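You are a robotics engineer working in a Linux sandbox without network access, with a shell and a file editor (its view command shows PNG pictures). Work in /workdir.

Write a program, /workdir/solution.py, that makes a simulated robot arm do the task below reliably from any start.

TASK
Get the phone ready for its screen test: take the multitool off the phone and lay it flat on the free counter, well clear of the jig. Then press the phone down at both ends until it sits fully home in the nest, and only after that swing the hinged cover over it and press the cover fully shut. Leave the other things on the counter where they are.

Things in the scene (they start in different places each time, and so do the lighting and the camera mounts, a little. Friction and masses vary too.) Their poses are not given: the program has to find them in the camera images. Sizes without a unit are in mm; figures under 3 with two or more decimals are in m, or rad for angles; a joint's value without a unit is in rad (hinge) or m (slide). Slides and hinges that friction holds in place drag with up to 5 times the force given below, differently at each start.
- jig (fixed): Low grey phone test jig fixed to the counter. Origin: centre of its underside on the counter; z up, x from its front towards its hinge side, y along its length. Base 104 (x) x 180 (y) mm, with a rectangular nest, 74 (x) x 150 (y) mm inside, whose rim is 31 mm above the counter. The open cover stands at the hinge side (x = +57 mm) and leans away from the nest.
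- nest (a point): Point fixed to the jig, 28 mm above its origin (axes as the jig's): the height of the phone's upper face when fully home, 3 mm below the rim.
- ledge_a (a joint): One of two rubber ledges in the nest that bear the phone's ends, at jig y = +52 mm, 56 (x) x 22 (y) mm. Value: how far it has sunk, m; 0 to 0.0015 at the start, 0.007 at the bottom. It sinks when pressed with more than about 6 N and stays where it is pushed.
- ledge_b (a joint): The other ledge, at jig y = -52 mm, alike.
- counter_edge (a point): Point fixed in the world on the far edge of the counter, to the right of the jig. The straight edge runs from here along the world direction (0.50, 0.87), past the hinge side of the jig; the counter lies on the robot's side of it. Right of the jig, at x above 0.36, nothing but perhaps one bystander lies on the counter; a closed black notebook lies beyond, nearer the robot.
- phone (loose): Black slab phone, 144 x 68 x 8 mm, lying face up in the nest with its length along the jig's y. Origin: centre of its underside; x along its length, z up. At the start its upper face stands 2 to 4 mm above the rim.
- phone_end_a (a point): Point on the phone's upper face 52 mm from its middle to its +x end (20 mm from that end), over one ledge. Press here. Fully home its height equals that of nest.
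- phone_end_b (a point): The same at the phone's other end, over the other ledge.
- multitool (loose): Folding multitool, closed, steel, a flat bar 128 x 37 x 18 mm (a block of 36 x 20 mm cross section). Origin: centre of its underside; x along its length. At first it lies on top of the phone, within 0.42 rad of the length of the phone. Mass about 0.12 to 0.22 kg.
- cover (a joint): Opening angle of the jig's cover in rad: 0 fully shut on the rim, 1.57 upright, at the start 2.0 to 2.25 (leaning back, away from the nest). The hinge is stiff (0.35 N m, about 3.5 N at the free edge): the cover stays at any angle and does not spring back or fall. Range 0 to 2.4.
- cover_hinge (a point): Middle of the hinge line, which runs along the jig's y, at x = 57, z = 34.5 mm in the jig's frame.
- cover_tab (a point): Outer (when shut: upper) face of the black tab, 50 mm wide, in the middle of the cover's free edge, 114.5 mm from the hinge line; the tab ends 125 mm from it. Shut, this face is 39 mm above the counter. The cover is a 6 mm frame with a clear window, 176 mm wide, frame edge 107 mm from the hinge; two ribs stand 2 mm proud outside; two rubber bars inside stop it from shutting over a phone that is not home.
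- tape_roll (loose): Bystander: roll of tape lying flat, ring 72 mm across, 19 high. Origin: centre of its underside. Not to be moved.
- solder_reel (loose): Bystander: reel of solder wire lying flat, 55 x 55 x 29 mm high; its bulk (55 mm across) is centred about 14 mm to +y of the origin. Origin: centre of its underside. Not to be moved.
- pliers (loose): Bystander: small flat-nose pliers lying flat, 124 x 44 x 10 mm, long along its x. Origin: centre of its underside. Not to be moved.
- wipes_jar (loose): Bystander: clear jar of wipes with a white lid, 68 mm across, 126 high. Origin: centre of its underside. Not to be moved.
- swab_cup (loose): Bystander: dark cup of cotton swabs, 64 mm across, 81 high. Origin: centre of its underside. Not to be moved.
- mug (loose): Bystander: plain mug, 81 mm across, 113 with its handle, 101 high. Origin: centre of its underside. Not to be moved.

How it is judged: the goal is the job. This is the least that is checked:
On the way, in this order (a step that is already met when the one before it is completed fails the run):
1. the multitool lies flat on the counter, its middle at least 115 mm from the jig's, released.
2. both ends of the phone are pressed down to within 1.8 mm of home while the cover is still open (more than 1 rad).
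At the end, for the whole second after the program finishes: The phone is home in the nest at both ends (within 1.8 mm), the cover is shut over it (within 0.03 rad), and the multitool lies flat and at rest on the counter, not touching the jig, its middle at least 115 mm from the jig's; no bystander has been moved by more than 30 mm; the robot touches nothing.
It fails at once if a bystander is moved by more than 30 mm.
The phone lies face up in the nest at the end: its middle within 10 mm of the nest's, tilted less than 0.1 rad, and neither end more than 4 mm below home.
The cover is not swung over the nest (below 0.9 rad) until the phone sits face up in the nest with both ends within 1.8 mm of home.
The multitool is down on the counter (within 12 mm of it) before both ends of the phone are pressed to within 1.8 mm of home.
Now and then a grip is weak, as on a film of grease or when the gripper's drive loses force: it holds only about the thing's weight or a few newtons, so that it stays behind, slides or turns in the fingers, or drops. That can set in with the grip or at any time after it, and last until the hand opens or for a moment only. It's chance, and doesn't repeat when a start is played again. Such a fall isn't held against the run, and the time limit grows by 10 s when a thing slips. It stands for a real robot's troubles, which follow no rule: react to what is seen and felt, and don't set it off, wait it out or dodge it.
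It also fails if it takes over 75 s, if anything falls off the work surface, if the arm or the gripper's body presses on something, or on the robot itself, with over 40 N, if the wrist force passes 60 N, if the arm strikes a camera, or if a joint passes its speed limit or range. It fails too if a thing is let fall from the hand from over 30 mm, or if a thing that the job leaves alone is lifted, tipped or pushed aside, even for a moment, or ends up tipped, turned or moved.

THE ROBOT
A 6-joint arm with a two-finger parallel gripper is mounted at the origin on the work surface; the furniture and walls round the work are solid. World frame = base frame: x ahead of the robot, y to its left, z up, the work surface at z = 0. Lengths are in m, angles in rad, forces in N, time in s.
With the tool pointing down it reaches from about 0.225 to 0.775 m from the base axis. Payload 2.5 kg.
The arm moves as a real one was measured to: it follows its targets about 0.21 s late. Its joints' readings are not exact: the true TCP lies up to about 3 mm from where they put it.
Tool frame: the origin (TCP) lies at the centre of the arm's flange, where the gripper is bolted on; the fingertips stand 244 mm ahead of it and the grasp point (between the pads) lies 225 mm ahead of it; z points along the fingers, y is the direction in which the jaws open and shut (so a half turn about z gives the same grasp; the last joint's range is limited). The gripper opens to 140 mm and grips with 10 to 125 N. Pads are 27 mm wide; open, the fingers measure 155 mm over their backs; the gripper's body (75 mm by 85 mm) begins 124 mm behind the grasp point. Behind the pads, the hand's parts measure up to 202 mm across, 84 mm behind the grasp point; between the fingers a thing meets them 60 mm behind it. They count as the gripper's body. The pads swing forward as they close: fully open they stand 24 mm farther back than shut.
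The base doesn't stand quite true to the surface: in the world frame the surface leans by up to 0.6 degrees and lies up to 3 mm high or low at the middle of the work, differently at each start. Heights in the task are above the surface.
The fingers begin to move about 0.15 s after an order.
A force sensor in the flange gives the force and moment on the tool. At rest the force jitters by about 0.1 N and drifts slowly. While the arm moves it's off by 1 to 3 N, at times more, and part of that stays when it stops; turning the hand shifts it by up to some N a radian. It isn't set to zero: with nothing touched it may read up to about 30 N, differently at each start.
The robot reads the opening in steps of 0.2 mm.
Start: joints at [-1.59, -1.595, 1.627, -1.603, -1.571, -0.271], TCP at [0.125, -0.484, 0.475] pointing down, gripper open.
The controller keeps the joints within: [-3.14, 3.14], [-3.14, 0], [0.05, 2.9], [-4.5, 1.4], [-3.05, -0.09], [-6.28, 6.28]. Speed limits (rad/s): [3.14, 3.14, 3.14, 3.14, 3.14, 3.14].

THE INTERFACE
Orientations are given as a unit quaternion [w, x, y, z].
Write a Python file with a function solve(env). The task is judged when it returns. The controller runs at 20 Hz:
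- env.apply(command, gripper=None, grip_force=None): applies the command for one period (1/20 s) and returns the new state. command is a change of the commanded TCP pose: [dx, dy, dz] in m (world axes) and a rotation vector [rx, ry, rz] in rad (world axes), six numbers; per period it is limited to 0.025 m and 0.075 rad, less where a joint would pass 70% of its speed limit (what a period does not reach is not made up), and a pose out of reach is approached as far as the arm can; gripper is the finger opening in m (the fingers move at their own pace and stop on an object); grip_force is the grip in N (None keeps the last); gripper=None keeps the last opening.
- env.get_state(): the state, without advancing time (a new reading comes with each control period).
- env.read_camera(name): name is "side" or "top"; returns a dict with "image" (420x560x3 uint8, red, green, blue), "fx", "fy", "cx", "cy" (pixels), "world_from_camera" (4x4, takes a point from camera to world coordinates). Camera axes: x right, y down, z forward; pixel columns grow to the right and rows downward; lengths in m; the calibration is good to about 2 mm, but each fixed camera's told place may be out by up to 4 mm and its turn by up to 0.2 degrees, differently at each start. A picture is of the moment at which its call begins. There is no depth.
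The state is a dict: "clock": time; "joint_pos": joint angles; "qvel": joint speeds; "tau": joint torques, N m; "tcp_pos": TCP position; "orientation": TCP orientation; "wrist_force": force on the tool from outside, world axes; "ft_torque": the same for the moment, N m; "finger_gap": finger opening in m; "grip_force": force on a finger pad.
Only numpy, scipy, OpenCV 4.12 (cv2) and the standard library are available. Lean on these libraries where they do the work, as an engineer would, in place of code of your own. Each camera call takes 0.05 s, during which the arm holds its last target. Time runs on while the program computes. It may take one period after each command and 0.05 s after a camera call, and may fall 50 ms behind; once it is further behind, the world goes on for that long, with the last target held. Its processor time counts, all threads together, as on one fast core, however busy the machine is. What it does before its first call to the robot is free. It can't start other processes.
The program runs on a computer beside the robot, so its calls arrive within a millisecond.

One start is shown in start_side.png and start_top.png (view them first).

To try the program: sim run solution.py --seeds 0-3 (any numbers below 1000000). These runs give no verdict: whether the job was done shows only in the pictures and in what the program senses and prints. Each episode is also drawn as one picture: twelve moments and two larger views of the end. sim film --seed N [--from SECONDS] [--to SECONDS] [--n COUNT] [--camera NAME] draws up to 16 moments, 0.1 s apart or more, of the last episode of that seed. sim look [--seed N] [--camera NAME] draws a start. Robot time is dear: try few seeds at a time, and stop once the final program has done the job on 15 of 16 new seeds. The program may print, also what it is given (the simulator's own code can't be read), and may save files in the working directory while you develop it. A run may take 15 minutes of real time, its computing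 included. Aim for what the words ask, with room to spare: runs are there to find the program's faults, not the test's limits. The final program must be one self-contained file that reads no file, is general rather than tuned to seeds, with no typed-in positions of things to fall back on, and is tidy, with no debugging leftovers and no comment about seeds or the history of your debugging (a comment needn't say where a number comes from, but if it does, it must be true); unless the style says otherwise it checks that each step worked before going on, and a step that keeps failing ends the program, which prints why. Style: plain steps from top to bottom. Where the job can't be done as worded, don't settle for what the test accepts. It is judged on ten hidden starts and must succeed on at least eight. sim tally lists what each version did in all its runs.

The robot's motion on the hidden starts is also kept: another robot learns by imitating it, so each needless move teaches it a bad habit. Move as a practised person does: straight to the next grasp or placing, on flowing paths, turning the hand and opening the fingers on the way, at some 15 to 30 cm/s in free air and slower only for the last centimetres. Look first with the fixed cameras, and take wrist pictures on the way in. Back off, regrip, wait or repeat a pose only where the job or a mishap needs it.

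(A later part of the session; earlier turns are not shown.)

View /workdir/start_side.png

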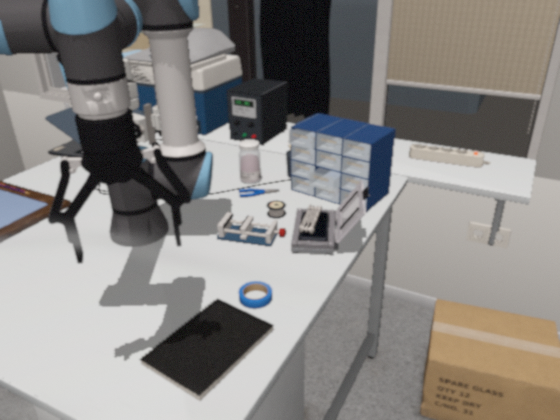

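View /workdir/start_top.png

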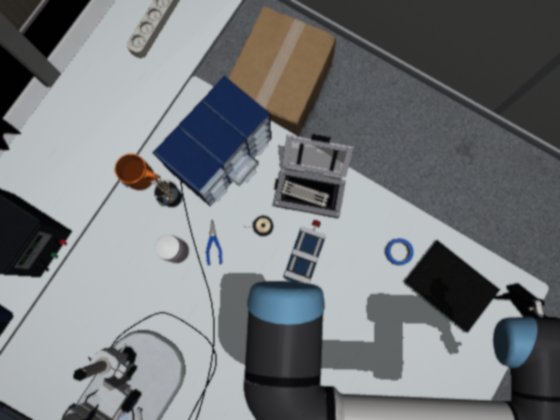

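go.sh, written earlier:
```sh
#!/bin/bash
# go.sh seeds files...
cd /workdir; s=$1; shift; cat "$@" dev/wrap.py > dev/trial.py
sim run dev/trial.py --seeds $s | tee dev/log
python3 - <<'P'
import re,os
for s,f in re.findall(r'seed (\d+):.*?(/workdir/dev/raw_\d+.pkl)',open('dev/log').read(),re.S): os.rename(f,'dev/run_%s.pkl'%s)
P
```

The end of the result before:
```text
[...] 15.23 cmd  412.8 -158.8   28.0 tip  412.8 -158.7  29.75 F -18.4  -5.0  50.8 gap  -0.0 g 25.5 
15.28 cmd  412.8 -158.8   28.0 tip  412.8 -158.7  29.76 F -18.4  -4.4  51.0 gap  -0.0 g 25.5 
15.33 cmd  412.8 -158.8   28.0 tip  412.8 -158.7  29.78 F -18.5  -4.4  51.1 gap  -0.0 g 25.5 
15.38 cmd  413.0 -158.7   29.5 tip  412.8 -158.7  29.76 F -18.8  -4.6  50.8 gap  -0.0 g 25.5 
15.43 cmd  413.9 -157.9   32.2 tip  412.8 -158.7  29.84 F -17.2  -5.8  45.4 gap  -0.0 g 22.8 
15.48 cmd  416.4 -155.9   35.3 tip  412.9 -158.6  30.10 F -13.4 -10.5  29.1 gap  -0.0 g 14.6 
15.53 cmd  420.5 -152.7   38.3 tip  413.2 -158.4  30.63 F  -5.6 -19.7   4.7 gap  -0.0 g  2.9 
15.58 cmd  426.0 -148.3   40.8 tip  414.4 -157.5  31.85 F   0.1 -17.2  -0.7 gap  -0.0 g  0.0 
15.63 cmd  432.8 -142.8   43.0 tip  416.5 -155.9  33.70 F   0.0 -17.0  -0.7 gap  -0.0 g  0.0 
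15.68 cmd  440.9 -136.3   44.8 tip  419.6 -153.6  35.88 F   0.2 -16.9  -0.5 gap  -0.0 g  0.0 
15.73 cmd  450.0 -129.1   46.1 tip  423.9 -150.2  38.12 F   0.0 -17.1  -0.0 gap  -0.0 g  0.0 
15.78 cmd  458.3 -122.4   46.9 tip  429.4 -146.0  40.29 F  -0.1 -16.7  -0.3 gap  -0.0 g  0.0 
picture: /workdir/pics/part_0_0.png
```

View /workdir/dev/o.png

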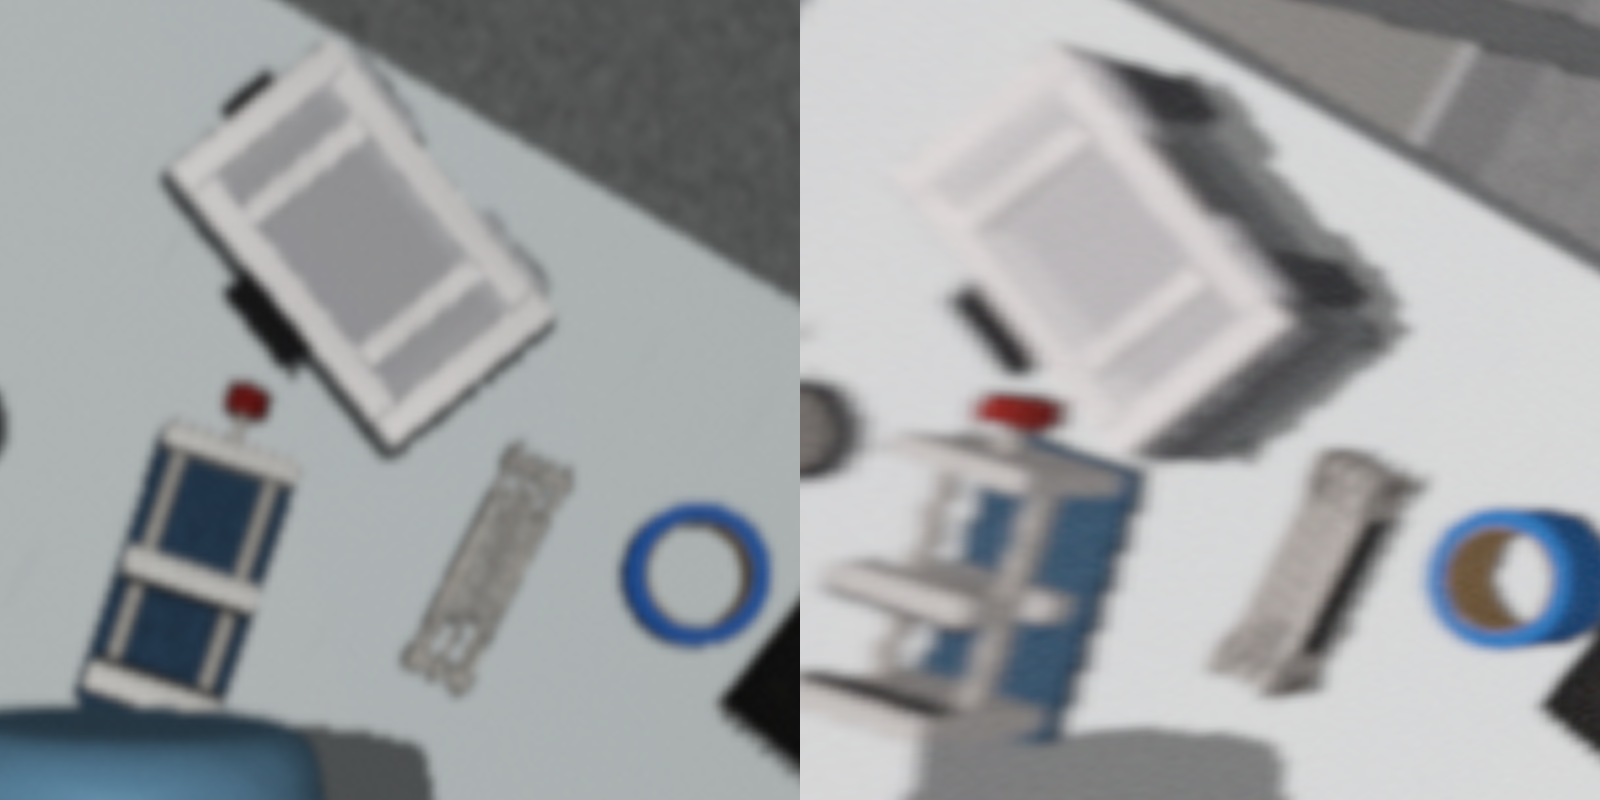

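```bash
cd /workdir; cat > solution.py <<'E'
"""Take the multitool off the phone, press the phone home, then shut the jig's cover.

The top camera finds the jig, the multitool and a free piece of counter. Heights
are found by touch. The hand points straight down throughout.
"""
import cv2
import numpy as np
from scipy import interpolate, ndimage, optimize
from scipy.spatial.transform import Rotation

# The scene, in m. Pairs are half sizes along the thing's own x and y.
EDGE_NORMAL = np.array([0.87, -0.50])       # outwards across the counter's far edge
BASE, NEST = (0.052, 0.090), (0.037, 0.075)
RIM_Z, PHONE_Z, HOME_Z, SHUT_Z = 0.031, 0.034, 0.028, 0.039
PRESS_Y = 0.053                             # over a ledge
HINGE_X, HINGE_Z = 0.057, 0.0345
TAB_END, TAB_FACE = 0.125, 0.0045           # from the hinge line, along and out of the cover
TOOL, TOOL_H = (0.018, 0.064), 0.019

# The robot.
DT = 0.05
TIP = 0.244                                 # flange to the shut fingertips
HALF_PAD = 0.0135
OPENING = 0.068
GRIP, LIGHT_GRIP = 25.0, 10.0
TIP_GAP = 0.0065                            # fingertips above whatever the multitool lies on
CARRY_Z = 0.085
SPEED, ACCEL, TURN_RATE = 0.26, 0.6, 1.25

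# Forces, in N. A ledge drags with up to 30 N, the cover's edge with up to 17.5 N.
TOUCH, HOME_FORCE, SHUT_FORCE, HARD_FORCE = 3.5, 38.0, 28.0, 45.0

CELL = 0.003                                # plan of the counter within the arm's reach
MAP_X, MAP_Y = np.arange(0.10, 0.75, CELL), np.arange(-0.50, 0.40, CELL)


class Failure(Exception):
    """A step that cannot be completed; the message says why."""


# ------------------------------------------------------------------ geometry
# A pose is (x, y, yaw). The multitool's yaw points across its width and the
# hand's along its jaws, so the two are equal in a grasp.

def to_world(pose, local):
    local = np.asarray(local, float)
    c, s = np.cos(pose[2]), np.sin(pose[2])
    x, y, z = local[..., 0], local[..., 1], local[..., 2]
    return np.stack(np.broadcast_arrays(pose[0] + c * x - s * y, pose[1] + s * x + c * y, z), -1)


def to_local(pose, points):
    c, s = np.cos(pose[2]), np.sin(pose[2])
    x, y = points[..., 0] - pose[0], points[..., 1] - pose[1]
    return c * x + s * y, c * y - s * x


def outside(pose, half, points):
    """How far the points lie outside a rectangle; negative inside it."""
    u, v = to_local(pose, points)
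    return np.maximum(abs(u) - half[0], abs(v) - half[1])


def above(place, z):
    return np.array([place[0], place[1], z])


def half_turn(angle):
    """The angle brought within a quarter turn of zero, by half turns."""
    return (angle + np.pi / 2) % np.pi - np.pi / 2


def grid(xs, ys, z):
    x, y = np.meshgrid(xs, ys, indexing="ij")
    return np.stack([x, y, np.full_like(x, z)], -1)


def outline(half, z, grow=0.0):
    """Points along the four sides of a rectangle, moved outwards by `grow`."""
    hx, hy = half
    along_x, along_y = (np.arange(0.006 - h, h - 0.005, 0.004) for h in half)
    return np.array([(s * (hx + grow), t, z) for s in (-1, 1) for t in along_y]
                    + [(t, s * (hy + grow), z) for s in (-1, 1) for t in along_x])


def on_cover(angle, along, y, out):
    """The jig-frame point that lies `along` the cover from the hinge and `out` of its outer side."""
    c, s = np.cos(angle), np.sin(angle)
    return np.stack(np.broadcast_arrays(HINGE_X - along * c + out * s, y, HINGE_Z + along * s + out * c), -1)


# ---------------------------------------------------------------- perception

class View:
    """A picture from the top camera, which can be read at world points."""

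    def __init__(self, env):
        self.cam = env.read_camera("top")
        self.eye = self.cam["world_from_camera"][:3, 3]
        self.rgb = self.cam["image"].astype(np.float32)
        self.luma = self.rgb.mean(2)

    def _read(self, image, points):
        cam = self.cam
        p = (points - self.eye) @ cam["world_from_camera"][:3, :3]
        rows = cam["fy"] * p[..., 1] / p[..., 2] + cam["cy"]
        cols = cam["fx"] * p[..., 0] / p[..., 2] + cam["cx"]
        return ndimage.map_coordinates(image, [rows, cols], order=1, mode="nearest")

    def grey(self, points):
        return self._read(self.luma, points)

    def colour(self, points):
        return np.stack([self._read(self.rgb[..., k], points) for k in range(3)], -1)


def kernel_outside(yaw, half, reach):
    """`outside` for the cells of a filter kernel centred on a rectangle."""
    steps = np.arange(-round(reach / CELL), round(reach / CELL) + 1) * CELL
    return outside((0, 0, yaw), half, grid(steps, steps, 0))


def mean_over(mask):
    return (mask / mask.sum()).astype(np.float32)


def read_plan(plan, points):
    cells = [(points[..., 0] - MAP_X[0]) / CELL, (points[..., 1] - MAP_Y[0]) / CELL]
    return ndimage.map_coordinates(plan, cells, order=1)


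def best_pose(scores, yaws):
    """The best pose in a stack of plans, one for each yaw, and its score."""
    k, i, j = np.unravel_index(np.argmax(scores), np.shape(scores))
    return np.array([MAP_X[i], MAP_Y[j], yaws[k]]), scores[k][i, j]


def refine(score, pose):
    """The pose near `pose` with the best score, and that score."""
    unit = np.array([0.001, 0.001, 0.015])
    simplex = np.vstack([np.zeros(3), 3 * np.eye(3)])
    fit = optimize.minimize(lambda q: -score(pose + q * unit), np.zeros(3), method="Nelder-Mead",
                            options=dict(initial_simplex=simplex, xatol=0.1, fatol=0.05))
    return pose + fit.x * unit, -fit.fun


def find_cover(view, jig):
    """The open cover's angle, and the contrast of its black tab at that angle."""
    angles = np.arange(1.85, 2.4, 0.01)

    def shade(radii):
        points = on_cover(angles[:, None, None], np.array(radii)[:, None], np.linspace(-0.018, 0.018, 7), 0.0)
        return view.grey(to_world(jig, points)).mean((1, 2))

    contrast = np.minimum(shade([0.098, 0.102]), shade([0.132, 0.136])) - shade([0.111, 0.116, 0.121])
    return angles[contrast.argmax()], contrast.max()


def find_jig(view):
    """The jig's pose and the cover's angle: a dark nest in a lighter rim, with a black tab beyond it."""
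    cells = grid(MAP_X, MAP_Y, RIM_Z)
    plan = np.log(view.grey(cells) + 15)
    yaws = np.arctan2(EDGE_NORMAL[1], EDGE_NORMAL[0]) + np.arange(-1.2, 1.21, 0.08)
    scores = []
    for yaw in yaws:
        beyond = kernel_outside(yaw, NEST, 0.105)
        rim, phone = abs(beyond - 0.006) < 0.006, abs(beyond + 0.006) < 0.006
        tool = kernel_outside(yaw, (0.012, 0.035), 0.105) < 0
        scores.append(cv2.filter2D(plan, -1, mean_over(rim) + 0.4 * mean_over(tool) - 1.4 * mean_over(phone)))
    scores = np.array(scores)

    inner, outer = outline(NEST, RIM_Z, -0.003), outline(NEST, RIM_Z, 0.003)

    def border(pose):
        return np.clip(view.grey(to_world(pose, outer)) - view.grey(to_world(pose, inner)), 0, 90).mean()

    for _ in range(6):
        rough, _ = best_pose(scores, yaws)
        jig, contrast = refine(border, rough)
        angle, tab = find_cover(view, jig)
        if contrast > 20 and tab > 15:
            return jig, angle
        scores[:, outside(rough, (0.03, 0.03), cells) < 0] = -np.inf
    raise Failure("the jig with its open cover is not to be seen")


def find_tool_on_phone(view, jig):
    """The pose of the multitool, seen as a bright bar on the dark phone."""
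    inner, outer = (outline(TOOL, PHONE_Z + TOOL_H, grow) for grow in (-0.003, 0.003))

    def border(pose):
        return np.clip(view.grey(to_world(pose, inner)) - view.grey(to_world(pose, outer)), -30, 90).mean(-1)

    places = to_world(jig, grid(np.arange(-0.024, 0.025, 0.003), np.arange(-0.04, 0.041, 0.005), 0))
    x, y = places[..., 0].reshape(-1, 1), places[..., 1].reshape(-1, 1)
    yaws = jig[2] + np.arange(-0.56, 0.57, 0.07)
    scores = np.array([border((x, y, yaw)) for yaw in yaws])
    k, i = np.unravel_index(scores.argmax(), scores.shape)
    tool, contrast = refine(border, np.array([x[i, 0], y[i, 0], yaws[k]]))
    if contrast < 15:
        raise Failure("the multitool is not to be seen on the phone")
    return tool


def free_room(view, jig, darkest):
    """A plan of the distance to the nearest thing; counter shaded below `darkest` counts as a thing."""
    cells = grid(MAP_X, MAP_Y, 0.008)
    rgb = view.colour(cells)
    grey = rgb.mean(2)
    low, high = np.percentile(grey, [75, 95])
    rgb /= np.median(rgb[(grey >= low) & (grey <= high)], axis=0)           # 1 is bare, lit counter
    grey = rgb.mean(2)
    thin = cv2.morphologyEx(grey, cv2.MORPH_BLACKHAT, np.ones((9, 9), np.uint8)) > 0.15
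    coloured = np.ptp(rgb, axis=2) > 0.2
    near_edge = (cells[..., :2] - jig[:2]) @ EDGE_NORMAL > 0.02
    taken = thin | coloured | near_edge | (grey < darkest) | (outside(jig, BASE, cells) < 0)
    return ndimage.distance_transform_edt(~taken).astype(np.float32) * CELL


def find_free_spot(view, jig, tool):
    """A pose for the multitool on bare counter right of the jig, with room for the fingers."""
    cells = grid(MAP_X, MAP_Y, 0)
    u, v = to_local(jig, cells)
    away = np.hypot(u, v)
    allowed = (away > 0.18) & (v < 0) & (np.hypot(cells[..., 0], cells[..., 1]) > 0.27)
    yaws = tool[2] + np.arange(-1.5, 1.51, 0.15)
    for darkest in (0.8, 0.35):             # use shaded counter only if there is no other room
        room = free_room(view, jig, darkest)
        merits = []
        for yaw in yaws:
            footprint = (kernel_outside(yaw, TOOL, 0.07) < 0) | (kernel_outside(yaw, (0.04, HALF_PAD), 0.07) < 0)
            clear = cv2.erode(room, footprint.astype(np.uint8))
            turning = (yaw - tool[2]) ** 2 + half_turn(jig[2] + np.pi / 2 - yaw) ** 2
            merit = np.minimum(clear, 0.05) - 0.15 * away - 0.006 * turning
            merits.append(np.where(allowed & (clear > 0.022), merit, -np.inf))
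        spot, merit = best_pose(merits, yaws)
        if np.isfinite(merit):
            return spot
    raise Failure("there is no free counter for the multitool")


def find_lost_tool(view, first_view, jig, first_pose, near):
    """The pose of the multitool after a slip, from what has changed since the first picture."""
    cells = grid(MAP_X, MAP_Y, RIM_Z)
    empty = first_view.colour(cells)
    hidden = outside(first_pose, TOOL, cells) < 0.009
    nest = outside(jig, NEST, cells) < 0
    rim = (outside(jig, BASE, cells) < 0) & ~nest
    for part in (nest, rim):                # paint the multitool out of the first picture
        empty[part & hidden] = np.median(empty[part & ~hidden], axis=0)
    difference = abs(view.colour(cells) - empty).max(2)
    changed = np.clip((difference - 6) / np.where(nest, 45, 14), 0, 1).astype(np.float32)
    changed[np.linalg.norm(cells[..., :2] - near[:2], axis=2) > 0.22] = 0

    yaws = np.arange(0, np.pi, 0.06)
    scores = []
    for yaw in yaws:
        beyond = kernel_outside(yaw, TOOL, 0.085)
        scores.append(cv2.filter2D(changed, -1, mean_over(beyond < 0) - 0.5 * mean_over(abs(beyond - 0.007) < 0.005)))
    pose, score = best_pose(scores, yaws)
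    if score < 0.35:
        raise Failure("the multitool slipped and is not to be seen")
    middle_z = TOOL_H / 2 + (PHONE_Z if outside(jig, BASE, pose) < 0 else 0)
    pose[:2] += (view.eye[:2] - pose[:2]) * (middle_z - RIM_Z) / (view.eye[2] - RIM_Z)
    return pose


# -------------------------------------------------------------------- motion

class Arm:
    """Moves the fingertips, with the hand pointing down, and feels with the wrist."""

    def __init__(self, env):
        self.env = env
        self.state = env.get_state()
        jaws = Rotation.from_quat(self.state["orientation"], scalar_first=True).apply([0, 1, 0])
        self.target, self.yaw, self.speed = self.tip, np.arctan2(jaws[1], jaws[0]), 0.0
        self.grip = {}
        self.tare()

    @property
    def tip(self):
        return self.state["tcp_pos"] - [0, 0, TIP]

    @property
    def gap(self):
        return self.state["finger_gap"]

    @property
    def load(self):
        """The upward force on the hand since the last tare."""
        return self.state["wrist_force"][2] - self.zero

    def tare(self):
        self.zero = self.state["wrist_force"][2]

    def fingers(self, opening, force=GRIP):
        """Order the fingers with the next step."""
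        self.grip = dict(gripper=opening, grip_force=force)

    def step(self, move=(0.0, 0.0, 0.0), turn=0.0):
        self.state = self.env.apply([*move, 0.0, 0.0, turn], **self.grip)
        self.target, self.yaw = self.target + move, self.yaw + turn
        self.speed = np.linalg.norm(move) / DT

    def wait(self, seconds):
        for _ in range(round(seconds / DT)):
            self.step()

    def settle(self, within):
        """Let the arm, which lags, come within this distance of its target."""
        for _ in range(20):
            if np.linalg.norm(self.tip - self.target) < within:
                return
            self.step()
        raise Failure("the arm does not reach its target")

    def halt(self):
        """Take back the lead of the target over the arm, so that it pushes no further."""
        lead = self.target - self.tip
        steps = int(np.linalg.norm(lead) / 0.015) + 1
        for _ in range(steps):
            self.step(-lead / steps)
        self.speed = 0.0

    def glide(self, points, yaw=None, speed=SPEED, end_speed=0.0, turn_span=(0.1, 0.85), watch=None):
        """Follow the spline with these control points, turning the hand over part of it.

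        `watch` is called after each step; if it returns true the move ends there and returns False.
        """
        points = np.array([self.target, *points])
        degree = min(3, len(points) - 1)
        knots = np.r_[[0] * degree, np.linspace(0, 1, len(points) - degree + 1), [1] * degree]
        path = interpolate.BSpline(knots, points, degree)(np.linspace(0, 1, 150))
        s = np.r_[0, np.cumsum(np.linalg.norm(np.diff(path, axis=0), axis=1) + 1e-9)]
        share = np.clip((s / s[-1] - turn_span[0]) / (turn_span[1] - turn_span[0]), 0, 1)
        yaws = self.yaw + (0 if yaw is None else half_turn(yaw - self.yaw)) * share ** 2 * (3 - 2 * share)

        v = np.minimum(speed, TURN_RATE / (abs(np.gradient(yaws, s)) + 1e-9))
        v[0], v[-1] = min(self.speed, v[0]) + 0.005, max(end_speed, 0.005)
        v = np.sqrt((v ** 2 + 2 * ACCEL * abs(s[:, None] - s)).min(1))     # limit speeding up and braking
        times = np.r_[0, np.cumsum(2 * np.diff(s) / (v[1:] + v[:-1]))]
        ticks = np.linspace(0, times[-1], int(times[-1] / DT) + 2)[1:]
        for pose in interpolate.make_interp_spline(times, np.c_[path, yaws], k=1)(ticks):
            self.step(pose[:3] - self.target, pose[3] - self.yaw)
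            if watch and watch():
                return False
        return True

    def lower_to_touch(self, lowest, speed):
        """Go down until something is felt (True) or the tips are at `lowest` (False)."""
        while self.load < TOUCH:
            if self.tip[2] < lowest + 0.0005:
                return False
            self.step((0, 0, max(-speed * DT, lowest - 0.0005 - self.target[2])))
        return True

    def push(self, force, lowest):
        """Push down, slower as the load grows, until it reaches `force` (True) or the tips are at `lowest`."""
        while self.load < force:
            if self.tip[2] < lowest:
                return False
            speed = 0.00015 * (force + 11 - self.load)
            deepest = self.tip[2] - 0.00005 * (force + 11)                  # bounds the force that the lag can add
            self.step((0, 0, max(-speed * DT, deepest - self.target[2])))
            if self.state["clock"] > 85:
                raise Failure("a push neither ends nor meets a stop")
        return True


# --------------------------------------------------------------------- steps

def holding(arm):
    return 0.027 < arm.gap < 0.045


def close_on_tool(arm):
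    arm.fingers(0.0)
    arm.wait(0.4)
    return holding(arm)


def grasp_on_phone(arm, jig, tool):
    """Come in from the jig's front, away from the open cover, and grip the multitool across its middle."""
    front = to_world(jig, (-0.06, -0.03, 0.16))
    arm.fingers(OPENING)
    arm.glide([front, above(tool, 0.14), above(tool, PHONE_Z + TIP_GAP)], tool[2], turn_span=(0, 0.75))
    arm.settle(0.006)
    return close_on_tool(arm)


def grasp_after_slip(arm, jig, tool, room):
    """Grip the multitool where it has fallen, feeling for what lies under the fingers."""
    on_jig = outside(jig, BASE, tool) < 0
    shift, opening = 0.0, OPENING
    if not on_jig:                          # grip where both fingers have room
        def merit(choice):
            pads = grid(np.array([-1, 1]) * (choice[1] / 2 + 0.005), choice[0] + np.linspace(-HALF_PAD, HALF_PAD, 5), 0)
            return min(read_plan(room, to_world(tool, pads)).min(), 0.01) - 0.1 * abs(choice[0]) + 0.15 * choice[1]
        shift, opening = max(((s, o) for s in np.arange(-0.04, 0.041, 0.01) for o in (0.054, OPENING)), key=merit)
    place = to_world(tool, (0, shift, 0))
    floor = RIM_Z if on_jig else 0.0
    arm.fingers(opening)
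    arm.glide([to_world(jig, (-0.08, -0.05, 0.17)), above(place, 0.14), above(place, 0.062 if on_jig else 0.048)],
              tool[2], turn_span=(0, 0.75))
    arm.settle(0.004)
    arm.tare()
    if arm.lower_to_touch(floor + TIP_GAP, 0.018):
        arm.halt()
        arm.glide([arm.target + (0, 0, 0.004)])
    return close_on_tool(arm), arm.target[2] - floor - (PHONE_Z - RIM_Z) * on_jig


def lay_down(arm, spot, rest_z):
    """Carry the multitool to the spot and let go once it rests there; False if it may have slipped.

    `rest_z` is the height at which the fingertips are expected when it lies flat on the counter.
    """
    arm.tare()
    arrived = arm.glide([above(arm.target, CARRY_Z), above(spot, CARRY_Z + 0.01), above(spot, rest_z + 0.008)],
                        spot[2], speed=0.2, end_speed=0.01, turn_span=(0.15, 0.85),
                        watch=lambda: not holding(arm) or arm.load > 8)
    if not arrived:
        arm.halt()
    if not holding(arm):
        return False
    if np.linalg.norm(arm.tip[:2] - spot[:2]) > 0.03:
        raise Failure("the multitool struck something on the way")
    arm.tare() if arrived else None
    felt = arm.lower_to_touch(rest_z - 0.007, 0.009)
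    level = felt and holding(arm) and arm.tip[2] < rest_z + 0.005
    if felt and holding(arm) and not level:  # it has slid or turned in the fingers: ease the grip and lay it flat
        arm.fingers(0.0, LIGHT_GRIP)
        arm.push(SHUT_FORCE, rest_z + 0.002)
    arm.fingers(0.058)
    arm.halt()
    arm.wait(0.2)
    return level


def clear_the_phone(env, arm, view, jig):
    """Move the multitool to the free counter, finding and gripping it anew if it slips."""
    lookout, lookout_yaw = arm.target, arm.yaw
    tool = first_pose = find_tool_on_phone(view, jig)
    spot = find_free_spot(view, jig, tool)
    gripped, rest_z = grasp_on_phone(arm, jig, tool), TIP_GAP
    for _ in range(4):
        if gripped and lay_down(arm, spot, rest_z):
            return
        print(f"the multitool is not safely down (finger gap {arm.gap * 1000:.0f} mm): looking for it")
        lost_at = arm.tip
        if not gripped:
            arm.fingers(OPENING)
            arm.wait(0.25)
        arm.glide([above(arm.target, 0.16), lookout], lookout_yaw, turn_span=(0.3, 1))
        arm.settle(0.003)
        tool = find_lost_tool(View(env), view, jig, first_pose, lost_at)
        room = free_room(view, jig, 0.35)
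        fell_straight = np.linalg.norm(tool[:2] - lost_at[:2]) < 0.04
        clear = read_plan(room, to_world(tool, outline(TOOL, 0))).min() > 0.015
        if fell_straight and clear and np.linalg.norm(tool[:2] - jig[:2]) > 0.16:
            return
        gripped, rest_z = grasp_after_slip(arm, jig, tool, room)
    raise Failure("the multitool could not be moved to the counter")


def press_end(arm, jig, y, force, hover_z):
    """Press the phone down at jig y until it stops; the height of the fingertips there."""
    def shut_when_clear():
        if arm.tip[2] > TOOL_H + 0.015:
            arm.fingers(0.0)

    end = to_world(jig, (0, y, hover_z))
    hop = 0.052 if outside(jig, NEST, arm.target) < 0 else 0.10
    arm.glide([above(arm.target, max(hop, arm.target[2])), above(end, hop), end], jig[2] + np.pi / 2,
              end_speed=0.014, turn_span=(0.15, 0.9), watch=shut_when_clear)
    arm.tare()
    lowest = HOME_Z - 0.010
    if not arm.lower_to_touch(lowest, 0.014):
        raise Failure("the phone is not to be felt in the nest")
    first_touch = arm.tip[2]
    stopped = arm.push(force, lowest)
    if stopped and first_touch - arm.tip[2] < 0.004:     # too short a travel: make sure that this is the bottom
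        stopped = arm.push(HARD_FORCE, lowest)
    if not stopped:
        raise Failure("the phone sinks without meeting the bottom of the nest")
    return arm.tip[2]


def press_phone_home(arm, jig):
    """Press both ends until they stop at the same height; that height, as the arm measures it."""
    ends = np.array([-PRESS_Y, PRESS_Y])
    heights = np.zeros(2)
    heights[0] = press_end(arm, jig, ends[0], HOME_FORCE, PHONE_Z + 0.008)
    heights[1] = press_end(arm, jig, ends[1], HOME_FORCE, heights[0] + 0.012)
    for _ in range(2):
        if np.ptp(heights) < 0.002:
            break
        high = heights.argmax()
        heights[high] = press_end(arm, jig, 0.9 * ends[high], HARD_FORCE, heights[high] + 0.008)
    if np.ptp(heights) >= 0.002:
        raise Failure("one end of the phone stays higher than the other")
    return heights.mean()


def shut_cover(arm, jig, angle, home_z):
    """Reach over the cover, swing it shut with the fingertips on its tab and press it onto the rim."""
    z_error = home_z - HOME_Z

    def tips_at(a):
        """Leaning back, the tab's end bears on the side of the pads; past upright their corner rides on the tab."""
        if a > np.pi / 2:                   # the pads slide up the tab's end, so that friction helps the swing
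            contact = on_cover(a, TAB_END, 0, TAB_FACE) - (0, 0, 0.013 + 0.016 * (a - np.pi / 2))
        else:
            contact = on_cover(a, TAB_END - 0.013, 0, TAB_FACE)
        return contact + (HALF_PAD, 0, z_error)

    behind = tips_at(angle) + (0.016, 0, 0)
    over_z = on_cover(angle, TAB_END, 0, 0)[2] + z_error + 0.045
    y = to_local(jig, arm.target)[1]
    arm.glide(to_world(jig, [(0, y, 0.10), (0.05, 0.4 * y, over_z), above(behind + (0.005, 0, 0), over_z), behind]),
              end_speed=0.04)
    arm.tare()
    start_force = arm.state["wrist_force"]
    arc = to_world(jig, [tips_at(a) for a in np.linspace(angle, 0.04, 24)])
    if not arm.glide(arc, speed=0.15, end_speed=0.006,
                     watch=lambda: np.linalg.norm(arm.state["wrist_force"] - start_force) > 40):
        arm.halt()
        raise Failure("the cover jams")

    shut_z = SHUT_Z + z_error
    for force in (SHUT_FORCE, HARD_FORCE):
        if not arm.push(force, shut_z - 0.004):
            raise Failure("the cover is not under the fingertips")
        if arm.tip[2] < shut_z + 0.0018:
            return
    raise Failure("the cover stops short of the rim")


def solve(env):
    arm = Arm(env)
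    try:
        view = View(env)
        jig, cover_angle = find_jig(view)
        clear_the_phone(env, arm, view, jig)
        home_z = press_phone_home(arm, jig)
        shut_cover(arm, jig, cover_angle, home_z)
        print("done: multitool on the counter, phone home, cover shut")
    except Failure as failure:
        print("stopped:", failure)
    arm.glide([arm.target + (0, 0, 0.05)])
    arm.settle(0.01)
E
cat > dev/wrap.py <<'E'

_solve=solve
class _Env:
    def __init__(s,e): s.e=e;s.log=[];s.marks=[];s.pics=[];s.cmd=np.zeros(6);s.held=0;s.force_open=0
    def get_state(s): return s.e.get_state()
    def apply(s,c,**k):
        if DROP is not None and s.log:
            st=s.log[-1][2]
            if .027<st['finger_gap']<.045 and st['grip_force']>5 or s.held>0: s.held+=1
            if DROP<=s.held<DROP+4: k=dict(gripper=.043,grip_force=25)
        st=s.e.apply(c,**k); s.cmd=s.cmd+c; s.log.append((s.cmd,k,st)); return st
    def read_camera(s,n):
        c=s.e.read_camera(n); s.pics.append((len(s.log),n,c)); return c
    def mark(s,m): s.marks.append((len(s.log),m))
DROP=globals().get('DROP')
def _trace(name,e):
    f=globals()[name]
    def g(*a,**k):
        e.mark(name); r=f(*a,**k)
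        with np.printoptions(precision=4,suppress=True): print('%.1f'%(e.log[-1][2]['clock'] if e.log else 0),name,r)
        return r
    globals()[name]=g
def solve(env):
    import pickle,time
    e=_Env(env); s0=env.get_state()
    for n in 'find_jig find_tool_on_phone find_free_spot find_lost_tool grasp_on_phone grasp_after_slip lay_down press_end shut_cover'.split(): _trace(n,e)
    try: _solve(e)
    finally:
        f='/workdir/dev/raw_%d.pkl'%time.time_ns()
        pickle.dump(dict(s0=s0,log=e.log,marks=e.marks,pics=e.pics),open(f,'wb')); print(f)
E
cp dev/run_0.pkl dev/first_0.pkl
python3 - <<'E'
import sys;sys.path[:0]=['/workdir','/workdir/dev']
from solution import *
import pickle
d=pickle.load(open('dev/first_0.pkl','rb'))
class E:
    def __init__(s,c): s.c=c
    def read_camera(s,n): return s.c
a=View(E(d['pics'][0][2]));b=View(E(d['pics'][1][2]));J,an=find_jig(a);T=find_tool_on_phone(a,J)
print(J,T,find_free_spot(a,J,T));df=(b.rgb-a.rgb)[20:120,20:120];print(df.mean(),df.std())
print(find_lost_tool(a,a,J,T,T))
E
dev/go.sh 1-2 solution.py
```

```text
[ 0.45342414 -0.12630783 -0.89574263] [ 0.4676955  -0.11064977 -1.27847773] [ 0.289      -0.2        -1.87847773]
-2.7761 1.4724929
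[ 0.46936374 -0.11164178  1.86      ]
seed 1: ran (25.74 s, 0.44 s of it while the program computed)
  peaks (forces smoothed over 0.04 s; joint_speed as a share of its limit): {'wrist_N': 48.78, 'joint_speed': 0.47}
  printed:
    0.0 find_jig (array([ 0.4356, -0.0913, -0.3502]), np.float64(2.2600000000000007))
    0.0 find_tool_on_phone [ 0.4284 -0.085  -0.0087]
    0.0 find_free_spot [ 0.238  -0.179  -1.0587]
    3.4 grasp_on_phone True
    6.3 lay_down False
    the multitool is not safely down (finger gap 56 mm): looking for it
    8.7 find_lost_tool [ 0.2294 -0.1763  2.1   ]
    13.3 press_end 0.02803494052345812
    16.0 press_end 0.027162430268428905
    23.8 shut_cover None
    done: multitool on the counter, phone home, cover shut
    /workdir/dev/raw_1799213834442946255.pkl
seed 2: ran (30.29 s, 0.44 s of it while the program computed)
  peaks (forces smoothed over 0.04 s; joint_speed as a share of its limit): {'wrist_N': 48.46, 'joint_speed': 0.57}
  printed:
    0.0 find_jig (array([ 0.4445, -0.1206, -0.8391]), np.float64(2.1400000000000006))
    0.0 find_tool_on_phone [ 0.4441 -0.1114 -1.1035]
    0.0 find_free_spot [ 0.28   -0.194  -2.0035]
    3.4 grasp_on_phone True
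    4.0 lay_down False
    the multitool is not safely down (finger gap 0 mm): looking for it
    6.8 find_lost_tool [ 0.4484 -0.1297  2.04  ]
    11.8 grasp_after_slip (True, np.float64(0.0029999999999999957))
    14.8 lay_down True
    18.1 press_end 0.026323346651270563
    20.8 press_end 0.02649212346119728
    28.3 shut_cover None
    done: multitool on the counter, phone home, cover shut
    /workdir/dev/raw_1799213840278438567.pkl
seed 1 drawn, picture: /workdir/pics/film_17_1.png
seed 2 drawn, picture: /workdir/pics/film_17_2.png
2 run
```

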